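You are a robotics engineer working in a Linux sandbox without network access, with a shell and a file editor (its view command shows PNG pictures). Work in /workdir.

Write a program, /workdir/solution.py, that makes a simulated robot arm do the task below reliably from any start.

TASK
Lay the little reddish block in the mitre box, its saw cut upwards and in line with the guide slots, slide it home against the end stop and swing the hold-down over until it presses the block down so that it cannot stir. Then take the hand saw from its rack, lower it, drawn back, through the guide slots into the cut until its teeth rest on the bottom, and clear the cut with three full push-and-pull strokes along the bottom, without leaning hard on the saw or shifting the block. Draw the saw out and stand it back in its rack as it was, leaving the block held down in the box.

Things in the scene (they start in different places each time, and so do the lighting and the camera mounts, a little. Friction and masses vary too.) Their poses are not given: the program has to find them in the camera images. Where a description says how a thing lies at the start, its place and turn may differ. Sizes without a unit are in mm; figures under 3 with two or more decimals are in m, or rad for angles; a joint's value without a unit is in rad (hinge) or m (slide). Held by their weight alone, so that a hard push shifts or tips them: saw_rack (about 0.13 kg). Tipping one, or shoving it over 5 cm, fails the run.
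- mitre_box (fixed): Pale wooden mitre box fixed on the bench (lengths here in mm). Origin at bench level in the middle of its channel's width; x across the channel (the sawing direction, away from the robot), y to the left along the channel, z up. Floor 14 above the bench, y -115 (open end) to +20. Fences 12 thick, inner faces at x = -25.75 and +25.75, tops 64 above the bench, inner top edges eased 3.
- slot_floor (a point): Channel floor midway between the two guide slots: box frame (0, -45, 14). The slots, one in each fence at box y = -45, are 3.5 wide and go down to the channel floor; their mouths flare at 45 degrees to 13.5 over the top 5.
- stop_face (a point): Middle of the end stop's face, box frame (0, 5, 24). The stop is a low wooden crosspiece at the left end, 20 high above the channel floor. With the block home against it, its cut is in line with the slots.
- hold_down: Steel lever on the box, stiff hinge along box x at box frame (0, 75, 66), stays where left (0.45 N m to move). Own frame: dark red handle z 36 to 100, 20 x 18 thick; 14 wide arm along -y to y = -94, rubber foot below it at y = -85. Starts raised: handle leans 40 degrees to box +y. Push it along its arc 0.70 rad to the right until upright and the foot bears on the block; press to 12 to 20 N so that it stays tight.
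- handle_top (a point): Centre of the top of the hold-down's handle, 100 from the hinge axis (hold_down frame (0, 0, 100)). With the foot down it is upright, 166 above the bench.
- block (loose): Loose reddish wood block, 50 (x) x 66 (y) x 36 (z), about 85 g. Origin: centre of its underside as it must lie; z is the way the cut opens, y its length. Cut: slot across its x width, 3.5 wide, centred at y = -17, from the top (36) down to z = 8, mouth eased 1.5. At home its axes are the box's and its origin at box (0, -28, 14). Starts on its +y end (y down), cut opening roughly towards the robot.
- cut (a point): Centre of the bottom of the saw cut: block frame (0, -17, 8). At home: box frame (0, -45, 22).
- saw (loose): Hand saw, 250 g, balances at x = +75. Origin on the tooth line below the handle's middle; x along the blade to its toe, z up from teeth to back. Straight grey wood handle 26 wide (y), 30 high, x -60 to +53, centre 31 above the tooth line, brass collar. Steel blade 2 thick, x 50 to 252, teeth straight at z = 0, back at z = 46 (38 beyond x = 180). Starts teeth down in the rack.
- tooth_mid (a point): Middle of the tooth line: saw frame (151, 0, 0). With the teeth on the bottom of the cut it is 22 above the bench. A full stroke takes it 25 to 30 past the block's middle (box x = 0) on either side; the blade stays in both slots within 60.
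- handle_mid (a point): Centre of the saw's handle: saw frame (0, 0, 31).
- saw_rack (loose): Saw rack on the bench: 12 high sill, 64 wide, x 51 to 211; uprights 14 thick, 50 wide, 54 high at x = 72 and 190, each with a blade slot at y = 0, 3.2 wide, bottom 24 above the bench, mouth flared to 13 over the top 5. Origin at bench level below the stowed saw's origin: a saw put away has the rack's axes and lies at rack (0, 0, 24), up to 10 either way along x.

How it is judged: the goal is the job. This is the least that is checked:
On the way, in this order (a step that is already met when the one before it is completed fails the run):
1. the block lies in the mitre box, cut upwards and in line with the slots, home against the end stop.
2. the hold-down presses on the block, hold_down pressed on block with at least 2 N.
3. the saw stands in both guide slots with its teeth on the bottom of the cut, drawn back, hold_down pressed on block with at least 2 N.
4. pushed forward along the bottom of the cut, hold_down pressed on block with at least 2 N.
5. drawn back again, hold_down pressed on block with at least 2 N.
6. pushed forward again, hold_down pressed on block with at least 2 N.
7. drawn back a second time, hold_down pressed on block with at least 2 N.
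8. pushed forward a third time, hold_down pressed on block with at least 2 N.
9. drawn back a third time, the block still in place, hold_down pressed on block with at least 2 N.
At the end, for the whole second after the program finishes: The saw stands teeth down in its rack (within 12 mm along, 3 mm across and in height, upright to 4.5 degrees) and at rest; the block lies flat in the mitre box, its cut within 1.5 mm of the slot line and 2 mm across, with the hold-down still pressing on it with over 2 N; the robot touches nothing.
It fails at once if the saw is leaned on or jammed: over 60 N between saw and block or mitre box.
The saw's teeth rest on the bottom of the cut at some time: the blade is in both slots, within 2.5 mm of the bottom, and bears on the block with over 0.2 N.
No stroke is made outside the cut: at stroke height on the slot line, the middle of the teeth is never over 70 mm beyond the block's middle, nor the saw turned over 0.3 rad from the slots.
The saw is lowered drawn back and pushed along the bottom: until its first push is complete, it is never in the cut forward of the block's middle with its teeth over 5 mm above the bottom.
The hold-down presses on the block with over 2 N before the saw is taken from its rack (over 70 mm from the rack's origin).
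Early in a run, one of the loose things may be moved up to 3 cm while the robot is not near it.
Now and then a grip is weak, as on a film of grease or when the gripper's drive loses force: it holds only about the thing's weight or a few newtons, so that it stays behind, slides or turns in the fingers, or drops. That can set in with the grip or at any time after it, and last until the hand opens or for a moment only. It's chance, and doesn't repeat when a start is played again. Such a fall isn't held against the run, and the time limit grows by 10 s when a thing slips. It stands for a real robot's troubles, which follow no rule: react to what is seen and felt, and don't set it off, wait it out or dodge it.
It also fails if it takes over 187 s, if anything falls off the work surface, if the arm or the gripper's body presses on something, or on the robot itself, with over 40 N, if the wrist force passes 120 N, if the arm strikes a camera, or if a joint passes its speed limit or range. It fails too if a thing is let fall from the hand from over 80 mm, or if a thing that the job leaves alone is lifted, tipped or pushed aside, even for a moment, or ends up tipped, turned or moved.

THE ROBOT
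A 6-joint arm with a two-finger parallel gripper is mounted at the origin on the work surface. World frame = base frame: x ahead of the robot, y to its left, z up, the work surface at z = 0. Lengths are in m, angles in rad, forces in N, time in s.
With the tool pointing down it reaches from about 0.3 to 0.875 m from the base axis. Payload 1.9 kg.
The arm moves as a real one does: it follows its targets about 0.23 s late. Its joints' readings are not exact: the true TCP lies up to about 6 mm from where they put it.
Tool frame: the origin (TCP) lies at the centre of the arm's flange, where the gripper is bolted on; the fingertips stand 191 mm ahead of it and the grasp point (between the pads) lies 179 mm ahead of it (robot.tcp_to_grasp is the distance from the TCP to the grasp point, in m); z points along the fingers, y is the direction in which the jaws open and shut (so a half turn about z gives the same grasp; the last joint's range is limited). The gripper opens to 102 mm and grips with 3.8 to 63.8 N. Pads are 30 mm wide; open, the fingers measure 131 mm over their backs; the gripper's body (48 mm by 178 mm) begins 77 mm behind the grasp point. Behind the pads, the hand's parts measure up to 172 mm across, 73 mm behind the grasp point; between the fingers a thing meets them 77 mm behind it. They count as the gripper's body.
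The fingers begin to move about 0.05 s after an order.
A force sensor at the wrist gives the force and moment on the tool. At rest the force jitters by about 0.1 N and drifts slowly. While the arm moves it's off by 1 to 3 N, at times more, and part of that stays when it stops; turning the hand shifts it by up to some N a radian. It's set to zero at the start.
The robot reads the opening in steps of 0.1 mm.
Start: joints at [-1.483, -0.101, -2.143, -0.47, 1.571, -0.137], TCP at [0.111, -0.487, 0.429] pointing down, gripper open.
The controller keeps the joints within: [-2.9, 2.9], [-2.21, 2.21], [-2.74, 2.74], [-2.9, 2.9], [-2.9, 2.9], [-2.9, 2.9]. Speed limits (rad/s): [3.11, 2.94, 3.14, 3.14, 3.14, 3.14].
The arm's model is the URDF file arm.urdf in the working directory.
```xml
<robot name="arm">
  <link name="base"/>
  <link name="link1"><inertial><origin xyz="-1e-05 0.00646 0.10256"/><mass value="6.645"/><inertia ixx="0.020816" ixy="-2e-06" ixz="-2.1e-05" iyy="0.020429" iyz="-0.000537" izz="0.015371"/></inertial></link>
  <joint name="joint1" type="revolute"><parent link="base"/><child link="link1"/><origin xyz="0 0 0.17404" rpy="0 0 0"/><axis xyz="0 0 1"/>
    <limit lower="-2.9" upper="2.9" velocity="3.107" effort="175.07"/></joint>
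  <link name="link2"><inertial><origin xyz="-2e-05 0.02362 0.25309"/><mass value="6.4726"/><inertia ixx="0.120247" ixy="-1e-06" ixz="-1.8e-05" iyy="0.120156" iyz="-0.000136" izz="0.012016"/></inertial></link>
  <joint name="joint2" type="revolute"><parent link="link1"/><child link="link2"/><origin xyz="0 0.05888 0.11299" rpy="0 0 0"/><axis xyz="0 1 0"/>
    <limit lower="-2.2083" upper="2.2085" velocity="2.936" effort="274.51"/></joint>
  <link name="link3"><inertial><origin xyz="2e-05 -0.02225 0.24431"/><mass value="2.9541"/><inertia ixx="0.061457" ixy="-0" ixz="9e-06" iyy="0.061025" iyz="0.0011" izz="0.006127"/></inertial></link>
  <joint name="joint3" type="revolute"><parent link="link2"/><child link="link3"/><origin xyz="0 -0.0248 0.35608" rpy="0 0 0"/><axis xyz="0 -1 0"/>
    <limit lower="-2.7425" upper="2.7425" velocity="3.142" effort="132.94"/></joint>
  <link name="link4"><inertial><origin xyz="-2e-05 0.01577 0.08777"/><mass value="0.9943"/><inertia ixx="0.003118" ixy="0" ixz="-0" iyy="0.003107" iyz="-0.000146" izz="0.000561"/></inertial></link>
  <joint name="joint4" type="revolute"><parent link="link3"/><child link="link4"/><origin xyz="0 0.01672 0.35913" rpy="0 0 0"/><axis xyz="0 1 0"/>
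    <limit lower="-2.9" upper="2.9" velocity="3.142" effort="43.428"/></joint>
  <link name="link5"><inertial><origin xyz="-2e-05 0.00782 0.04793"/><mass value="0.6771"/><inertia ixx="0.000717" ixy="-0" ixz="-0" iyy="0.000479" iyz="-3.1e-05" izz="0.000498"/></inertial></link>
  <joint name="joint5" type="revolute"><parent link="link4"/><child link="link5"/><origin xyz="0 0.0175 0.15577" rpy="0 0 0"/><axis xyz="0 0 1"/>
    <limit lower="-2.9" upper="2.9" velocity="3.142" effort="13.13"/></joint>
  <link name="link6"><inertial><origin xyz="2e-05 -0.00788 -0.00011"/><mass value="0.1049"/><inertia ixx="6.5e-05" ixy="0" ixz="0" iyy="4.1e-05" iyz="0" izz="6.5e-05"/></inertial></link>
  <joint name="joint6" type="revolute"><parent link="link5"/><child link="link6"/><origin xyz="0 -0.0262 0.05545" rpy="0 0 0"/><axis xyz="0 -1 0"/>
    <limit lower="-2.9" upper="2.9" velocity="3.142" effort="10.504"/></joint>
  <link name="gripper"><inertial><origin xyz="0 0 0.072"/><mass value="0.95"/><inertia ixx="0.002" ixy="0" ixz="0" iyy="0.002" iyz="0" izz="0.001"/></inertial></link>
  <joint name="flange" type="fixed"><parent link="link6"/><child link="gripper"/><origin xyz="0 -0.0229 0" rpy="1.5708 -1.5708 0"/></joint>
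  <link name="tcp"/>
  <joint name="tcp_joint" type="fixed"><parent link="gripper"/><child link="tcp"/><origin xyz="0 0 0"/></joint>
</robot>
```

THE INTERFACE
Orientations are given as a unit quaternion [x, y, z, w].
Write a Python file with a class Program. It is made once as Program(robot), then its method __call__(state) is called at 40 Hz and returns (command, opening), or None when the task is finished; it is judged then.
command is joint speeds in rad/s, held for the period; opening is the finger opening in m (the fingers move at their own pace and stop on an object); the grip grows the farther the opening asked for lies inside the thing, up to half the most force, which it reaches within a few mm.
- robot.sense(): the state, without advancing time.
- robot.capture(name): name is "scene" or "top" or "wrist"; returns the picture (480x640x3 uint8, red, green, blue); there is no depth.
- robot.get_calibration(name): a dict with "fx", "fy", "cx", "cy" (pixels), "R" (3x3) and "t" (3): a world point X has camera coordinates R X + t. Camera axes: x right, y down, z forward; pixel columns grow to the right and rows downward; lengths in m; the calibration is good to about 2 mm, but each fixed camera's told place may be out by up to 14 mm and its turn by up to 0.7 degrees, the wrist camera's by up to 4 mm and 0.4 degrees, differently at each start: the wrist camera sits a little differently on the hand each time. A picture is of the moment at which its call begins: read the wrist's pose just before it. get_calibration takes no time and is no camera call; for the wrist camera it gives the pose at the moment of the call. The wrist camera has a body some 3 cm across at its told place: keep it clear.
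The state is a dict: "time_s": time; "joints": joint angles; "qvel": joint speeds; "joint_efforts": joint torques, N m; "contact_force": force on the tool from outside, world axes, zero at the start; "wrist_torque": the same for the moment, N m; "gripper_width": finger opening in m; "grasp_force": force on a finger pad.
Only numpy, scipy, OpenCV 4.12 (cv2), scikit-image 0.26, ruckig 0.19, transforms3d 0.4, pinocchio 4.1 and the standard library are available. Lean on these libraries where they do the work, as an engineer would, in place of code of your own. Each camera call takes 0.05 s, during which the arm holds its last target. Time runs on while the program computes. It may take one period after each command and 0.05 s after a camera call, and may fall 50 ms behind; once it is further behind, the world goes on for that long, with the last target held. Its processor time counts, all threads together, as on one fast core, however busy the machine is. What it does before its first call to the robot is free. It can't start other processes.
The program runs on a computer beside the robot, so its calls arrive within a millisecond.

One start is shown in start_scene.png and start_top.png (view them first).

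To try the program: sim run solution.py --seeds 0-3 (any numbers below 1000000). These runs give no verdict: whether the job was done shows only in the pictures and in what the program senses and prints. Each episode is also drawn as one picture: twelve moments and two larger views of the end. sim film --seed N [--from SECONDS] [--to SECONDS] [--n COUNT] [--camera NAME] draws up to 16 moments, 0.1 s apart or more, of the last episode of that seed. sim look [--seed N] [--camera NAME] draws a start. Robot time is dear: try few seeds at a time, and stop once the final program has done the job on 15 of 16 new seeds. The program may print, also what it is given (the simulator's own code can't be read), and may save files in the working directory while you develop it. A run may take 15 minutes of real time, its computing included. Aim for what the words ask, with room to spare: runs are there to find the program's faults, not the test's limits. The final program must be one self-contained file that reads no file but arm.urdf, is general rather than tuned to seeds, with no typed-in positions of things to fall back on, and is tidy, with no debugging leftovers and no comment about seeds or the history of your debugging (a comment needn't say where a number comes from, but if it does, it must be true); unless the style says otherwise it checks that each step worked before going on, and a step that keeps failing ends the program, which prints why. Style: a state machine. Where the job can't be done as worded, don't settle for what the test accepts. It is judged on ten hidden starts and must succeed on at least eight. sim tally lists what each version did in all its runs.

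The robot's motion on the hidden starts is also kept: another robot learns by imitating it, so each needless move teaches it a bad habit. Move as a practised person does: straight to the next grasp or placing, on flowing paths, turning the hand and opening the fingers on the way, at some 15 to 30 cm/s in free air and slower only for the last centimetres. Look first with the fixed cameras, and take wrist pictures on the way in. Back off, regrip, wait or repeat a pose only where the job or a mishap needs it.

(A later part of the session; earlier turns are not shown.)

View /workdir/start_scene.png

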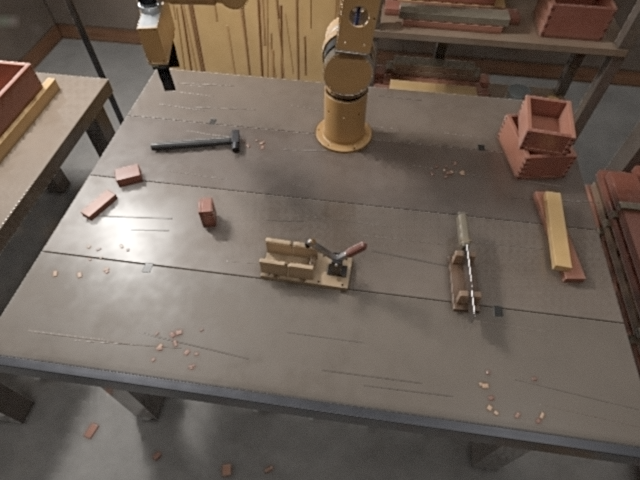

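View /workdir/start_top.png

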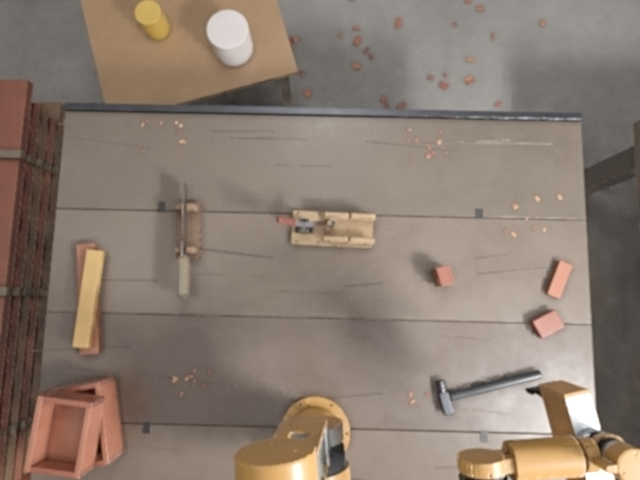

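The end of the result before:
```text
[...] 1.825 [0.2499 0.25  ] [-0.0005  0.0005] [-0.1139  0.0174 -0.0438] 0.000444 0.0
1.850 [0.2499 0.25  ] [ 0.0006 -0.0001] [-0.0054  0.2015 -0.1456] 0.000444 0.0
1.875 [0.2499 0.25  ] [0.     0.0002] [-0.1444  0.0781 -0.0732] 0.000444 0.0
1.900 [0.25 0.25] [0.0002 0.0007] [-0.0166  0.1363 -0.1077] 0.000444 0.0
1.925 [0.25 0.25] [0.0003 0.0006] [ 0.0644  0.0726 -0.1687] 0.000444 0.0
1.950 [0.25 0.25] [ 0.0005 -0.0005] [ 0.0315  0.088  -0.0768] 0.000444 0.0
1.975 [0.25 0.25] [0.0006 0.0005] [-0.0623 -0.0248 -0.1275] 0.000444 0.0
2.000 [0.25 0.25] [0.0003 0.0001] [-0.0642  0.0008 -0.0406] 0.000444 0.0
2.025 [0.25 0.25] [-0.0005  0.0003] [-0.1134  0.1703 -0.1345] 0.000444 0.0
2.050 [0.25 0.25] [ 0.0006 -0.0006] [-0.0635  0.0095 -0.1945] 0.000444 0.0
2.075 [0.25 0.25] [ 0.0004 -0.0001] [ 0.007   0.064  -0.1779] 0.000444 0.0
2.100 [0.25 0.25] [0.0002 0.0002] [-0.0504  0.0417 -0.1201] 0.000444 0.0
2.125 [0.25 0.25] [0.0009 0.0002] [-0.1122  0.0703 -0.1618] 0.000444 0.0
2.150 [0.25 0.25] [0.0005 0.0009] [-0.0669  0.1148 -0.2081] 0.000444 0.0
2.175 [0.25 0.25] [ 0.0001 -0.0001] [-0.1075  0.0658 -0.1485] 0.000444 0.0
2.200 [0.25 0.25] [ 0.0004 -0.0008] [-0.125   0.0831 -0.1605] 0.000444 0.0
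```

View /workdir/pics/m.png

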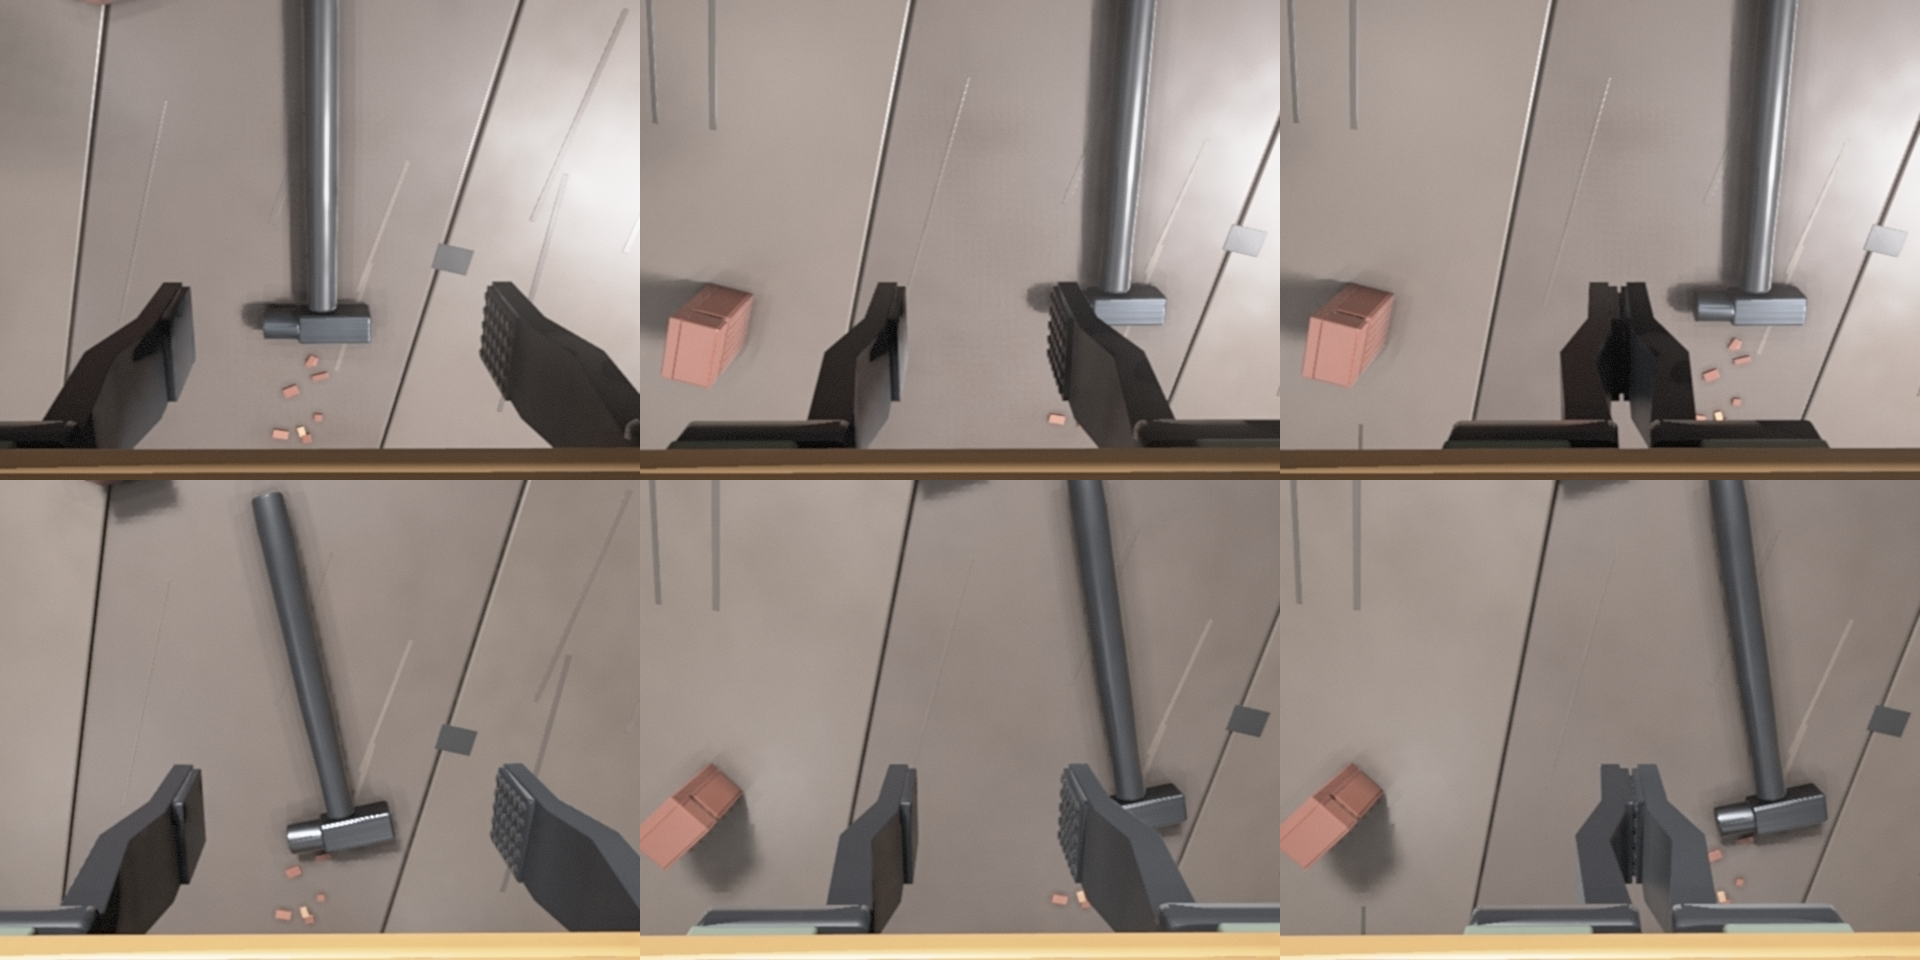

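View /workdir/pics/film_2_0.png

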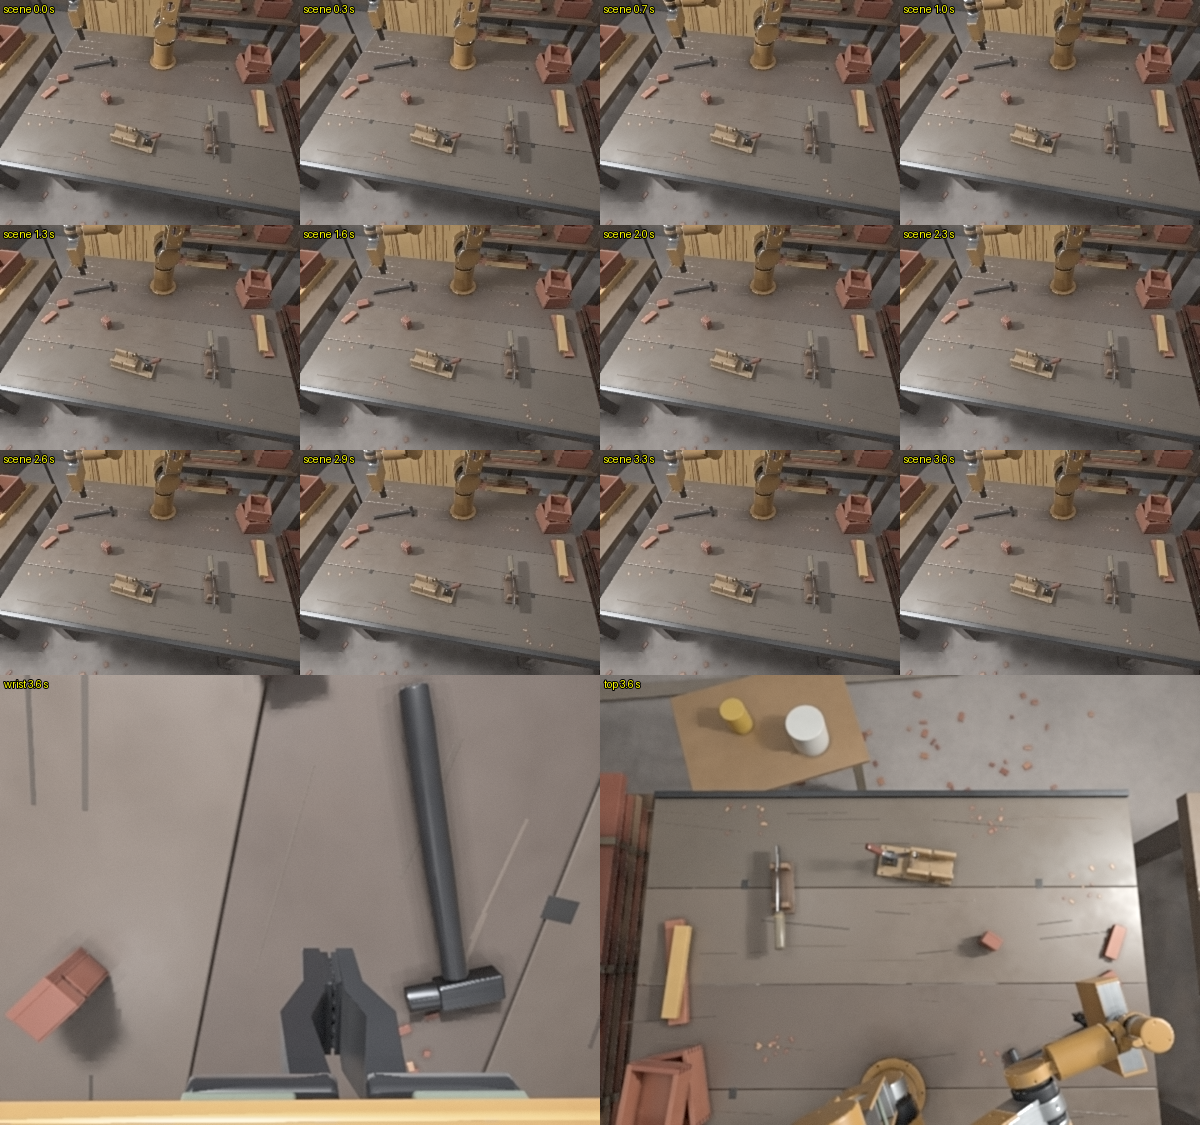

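```bash
cd /workdir; cat > dev/p1.py <<'E'
import numpy as np, pickle, uuid
class Program:
    def __init__(s, robot): s.r=robot
    def __call__(s,st):
        d={}
        for n in ('scene','top','wrist'):
            st=s.r.sense(); c=s.r.get_calibration(n); d[n]=(s.r.capture(n),c,st)
        fn='/workdir/dev/data/tmp_%s.pkl'%uuid.uuid4().hex[:8]
        pickle.dump(d,open(fn,'wb')); print('FILE',fn)
E
cat > dev/run.sh <<'E'
#!/bin/bash
# usage: run.sh program seeds tag ; renames the dumps to dev/data/<tag>_<seed>.pkl
cd /workdir; sim run $1 --seeds $2 > dev/last.txt 2>&1; cat dev/last.txt >> dev/all_runs.txt
python3 - $3 <<'P'
import re,os,sys
seed=None
for l in open('/workdir/dev/last.txt'):
    m=re.match(r'seed (\d+):',l)
    if m: seed=m[1]
    m=re.search(r'FILE (\S+)',l)
    if m and os.path.exists(m[1]): os.rename(m[1],f'/workdir/dev/data/{sys.argv[1]}_{seed}.pkl')
P
grep -v FILE dev/last.txt
E
chmod +x dev/run.sh; dev/run.sh dev/p1.py 0-23 start | tail -3
python3 -c "
import pickle,cv2,numpy as np
for n,sl in (('top',np.s_[110:370,100:580]),('scene',np.s_[130:390,80:560])):
    im=[pickle.load(open(f'dev/data/start_{i}.pkl','rb'))[n][0][sl] for i in range(24)]
    cv2.imwrite(f'pics/{n}.png',np.vstack([np.hstack(im[i:i+4]) for i in range(0,24,4)])[...,::-1])
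"
```

View /workdir/pics/top.png

View /workdir/pics/scene.png

```text
  peaks (forces smoothed over 0.04 s; joint_speed as a share of its limit): {'wrist_N': 0.02, 'joint_speed': 0.0}
  printed:
24 run
```

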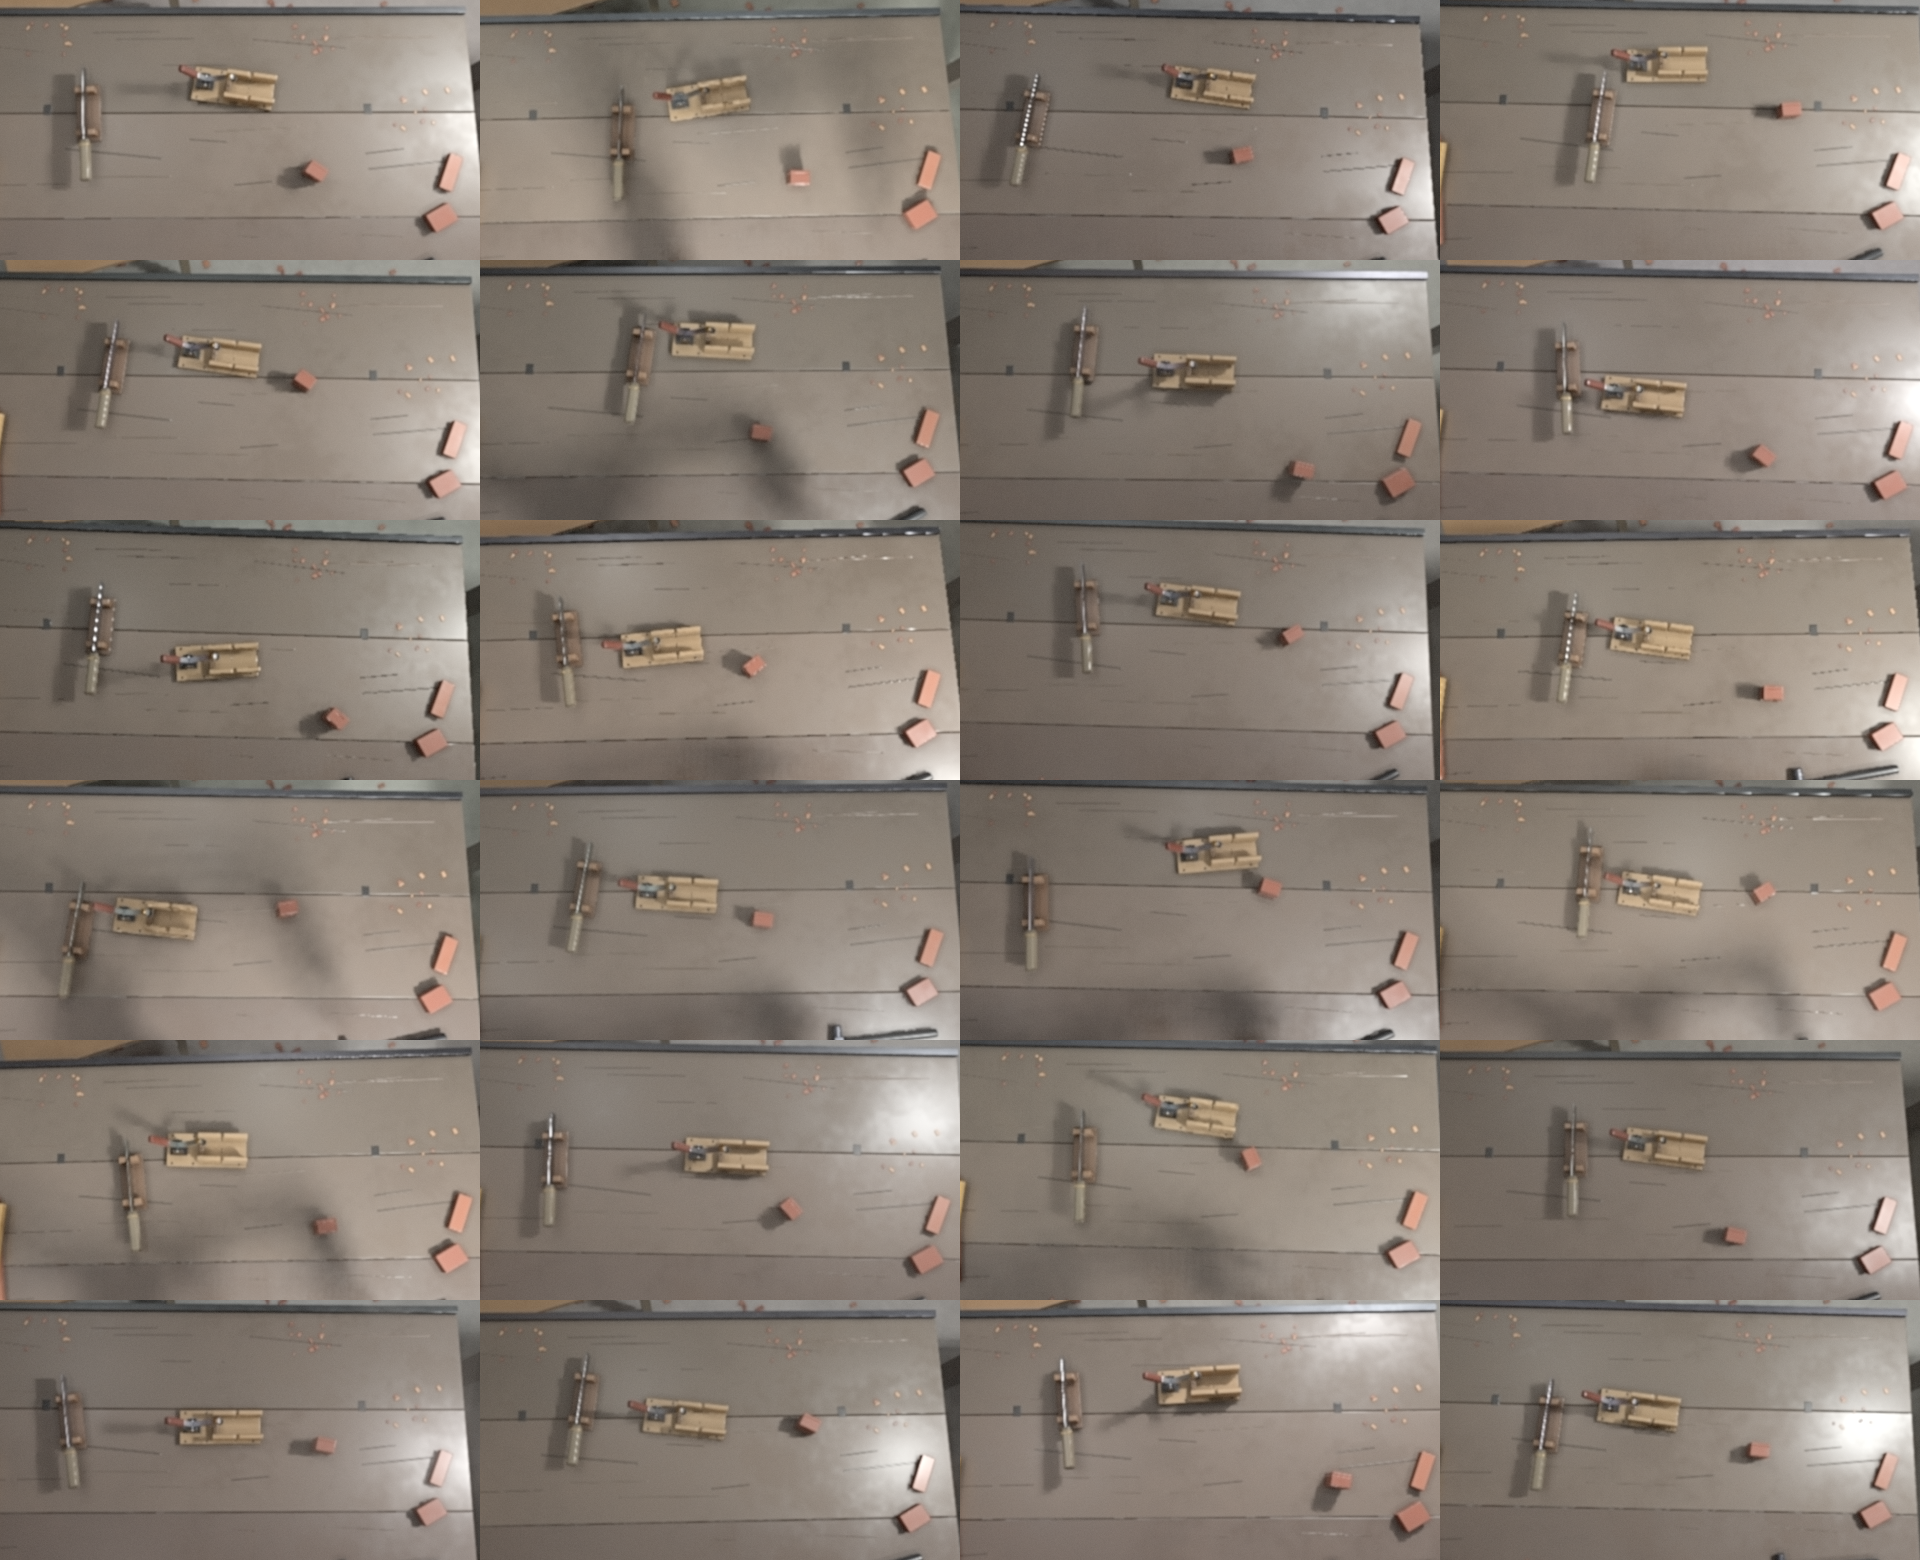

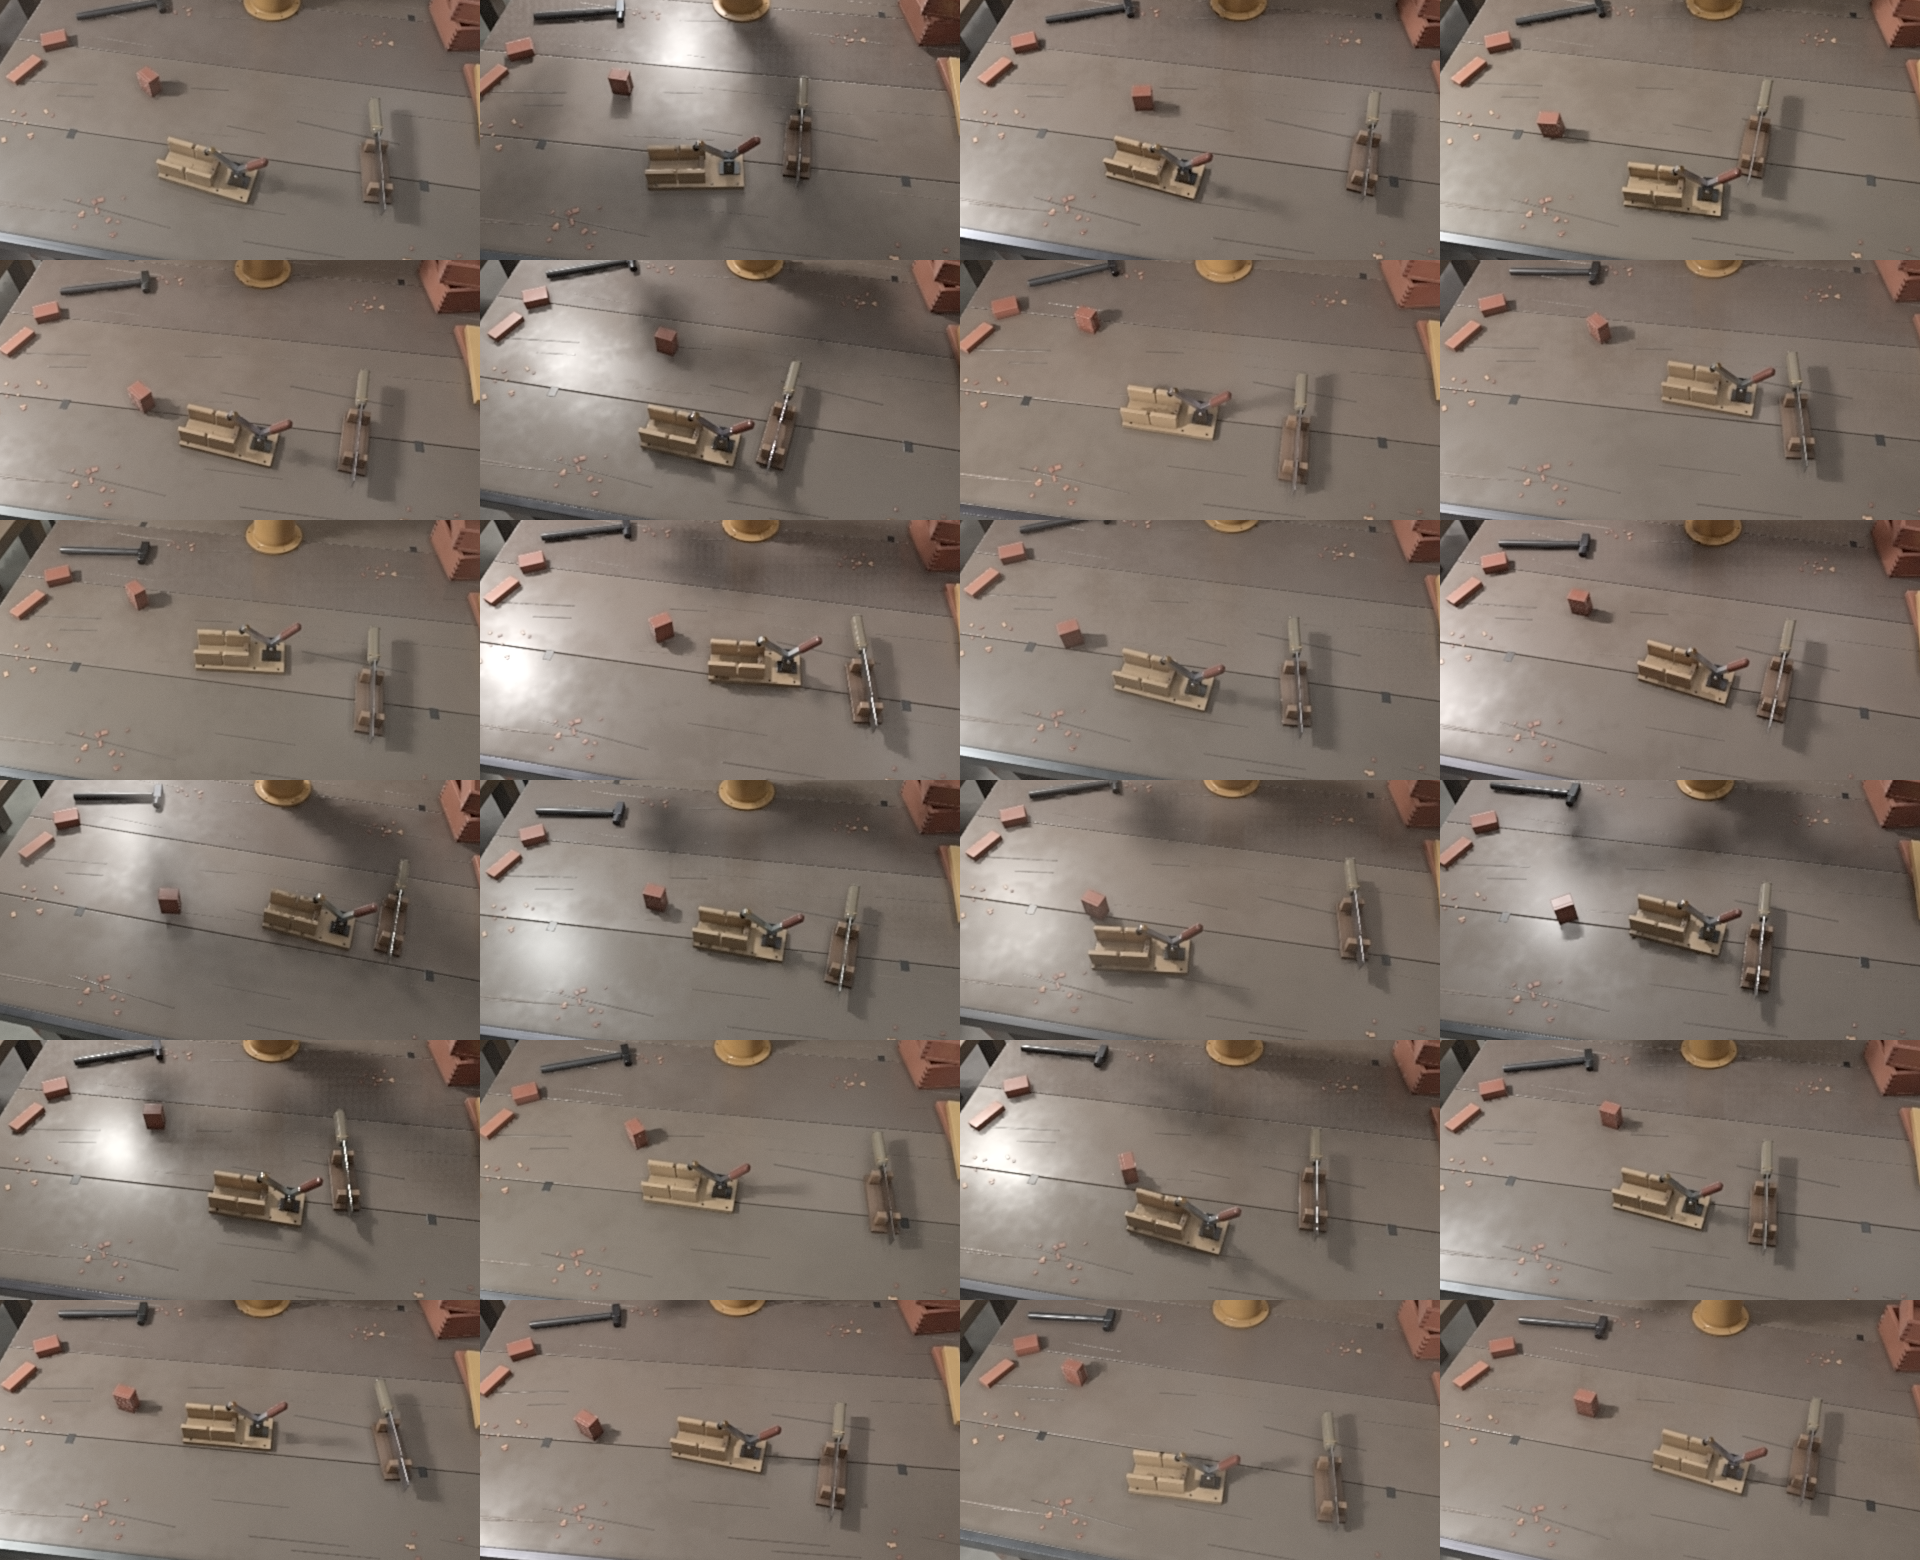

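```bash
cd /workdir; cat > dev/p2.py <<'E'
import numpy as np, pickle, uuid, pinocchio as pin
from scipy.spatial.transform import Rotation as Ro
m=pin.buildModelFromUrdf('arm.urdf');D=m.createData();f=m.getFrameId('tcp')
def fk(q):
    pin.framesForwardKinematics(m,D,q);return D.oMf[f].homogeneous.copy()
def ik(T,q):
    q=q.copy()
    for i in range(200):
        A=fk(q);e=np.r_[T[:3,3]-A[:3,3],pin.log3(T[:3,:3]@A[:3,:3].T)]
        if np.abs(e).max()<1e-6:break
        J=pin.computeFrameJacobian(m,D,q,f,pin.LOCAL_WORLD_ALIGNED)
        d=np.linalg.solve(J.T@J+1e-5*np.eye(6),J.T@e);q+=d*min(1,.2/np.abs(d).max())
    return q
def pose(p,yaw,tilt):
    R=(Ro.from_euler('z',yaw)*Ro.from_euler('y',-tilt)*Ro.from_euler('x',np.pi)).as_matrix()
    T=np.eye(4);T[:3,:3]=R;T[:3,3]=p-R[:,2]*.1794;return T
def back(c,u,v,z):
    R=np.array(c['R']);o=-R.T@c['t'];d=R.T@[(u-c['cx'])/c['fx'],(v-c['cy'])/c['fy'],1];return o+d*(z-o[2])/d[2]
class Program:
    def __init__(s, robot): s.r=robot; s.g=s.run(); s.log=[]; s.shots=[]
    def shot(s,n):
        st=s.r.sense(); c=s.r.get_calibration(n); s.shots.append((n,s.r.capture(n),c,st)); return c
    def run(s):
        s.shot('scene');s.shot('wrist');c=s.shot('top')
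        box=back(c,335,198,.03);blk=back(c,415,281,.04);saw=back(c,186,270,.055)
        box[2]=blk[2]=saw[2]=0
        print(box,blk,saw)
        q=s.log[0]['joints'].copy()
        for p,y,t in [(blk+[-.05,.03,.16],-.5,.5),(blk+[-.02,.01,.11],-.5,.5),(box+[0,-.16,.16],1.4,.8),(box+[-.02,-.17,.09],1.4,1.),(box+[-.0,-.04,.2],.7,.3),(box+[-.03,0,.2],-.1,0),(box+[-.08,0,.15],-.1,.6),(box+[0,.13,.2],-.1,0),(saw+[.03,-.08,.2],0,.3),(saw+[.04,0,.15],0,0),(saw+[.06,-.08,.16],1.57,.8),(saw+[.03,0,.1],0,0)]:
            q1=ik(pose(p,y,t),q);print(q1.round(2));n=int(40*max(1,np.abs(q1-q).max()*1.5))
            u=np.linspace(0,1,n+1);u=u**3*(10-15*u+6*u*u)
            for d in np.diff(u): yield (q1-q)*d*40,.102
            q=q1
            for i in range(24): yield np.zeros(6),.102
            s.shot('wrist')
        fn='/workdir/dev/data/tmp_%s.pkl'%uuid.uuid4().hex[:8]
        pickle.dump(dict(shots=s.shots,log=s.log),open(fn,'wb')); print('FILE',fn)
    def __call__(s,st):
        s.log.append(st); return next(s.g,None)
E
dev/run.sh dev/p2.py 0 survey
python3 -c "
import pickle,cv2,numpy as np
im=[s[1] for s in pickle.load(open('dev/data/survey_0.pkl','rb'))['shots'][3:]]
cv2.imwrite('pics/m.png',np.vstack([np.hstack(im[i:i+3]) for i in range(0,12,3)])[...,::-1])
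"
```

View /workdir/pics/m.png

```text
seed 0: ran (32.3 s)
  peaks (forces smoothed over 0.04 s; joint_speed as a share of its limit): {'wrist_N': 24.42, 'joint_speed': 0.39}
  printed:
    [ 0.66105248 -0.07730209  0.        ] [ 0.42806943 -0.28588038  0.        ] [0.46396485 0.32205078 0.        ]
    [-0.82  0.35 -2.7  -1.96  1.72 -0.29]
    [-0.8   0.65 -2.56 -2.12  1.71 -0.27]
    [-0.65  0.7  -1.31  0.01  2.26 -2.22]
    [-0.71  0.85 -1.23  0.17  2.38 -2.41]
    [-0.37  0.4  -1.85 -0.83  1.83 -1.05]
    [-0.23  0.34 -1.8  -0.57  1.57 -0.13]
    [-0.29  0.63 -2.32 -1.98  1.68 -0.16]
    [-0.02  0.41 -1.71 -0.54  1.57  0.08]
    [ 0.38  0.16 -2.3  -1.17  1.46  0.36]
    [ 0.45  0.34 -1.98 -0.75  1.57  0.45]
    [ 0.02  0.36 -2.23 -1.04  2.37 -1.54]
    [ 0.46  0.44 -2.03 -0.9   1.57  0.46]
seed 0 drawn, picture: /workdir/pics/film_27_0.png
1 run
```

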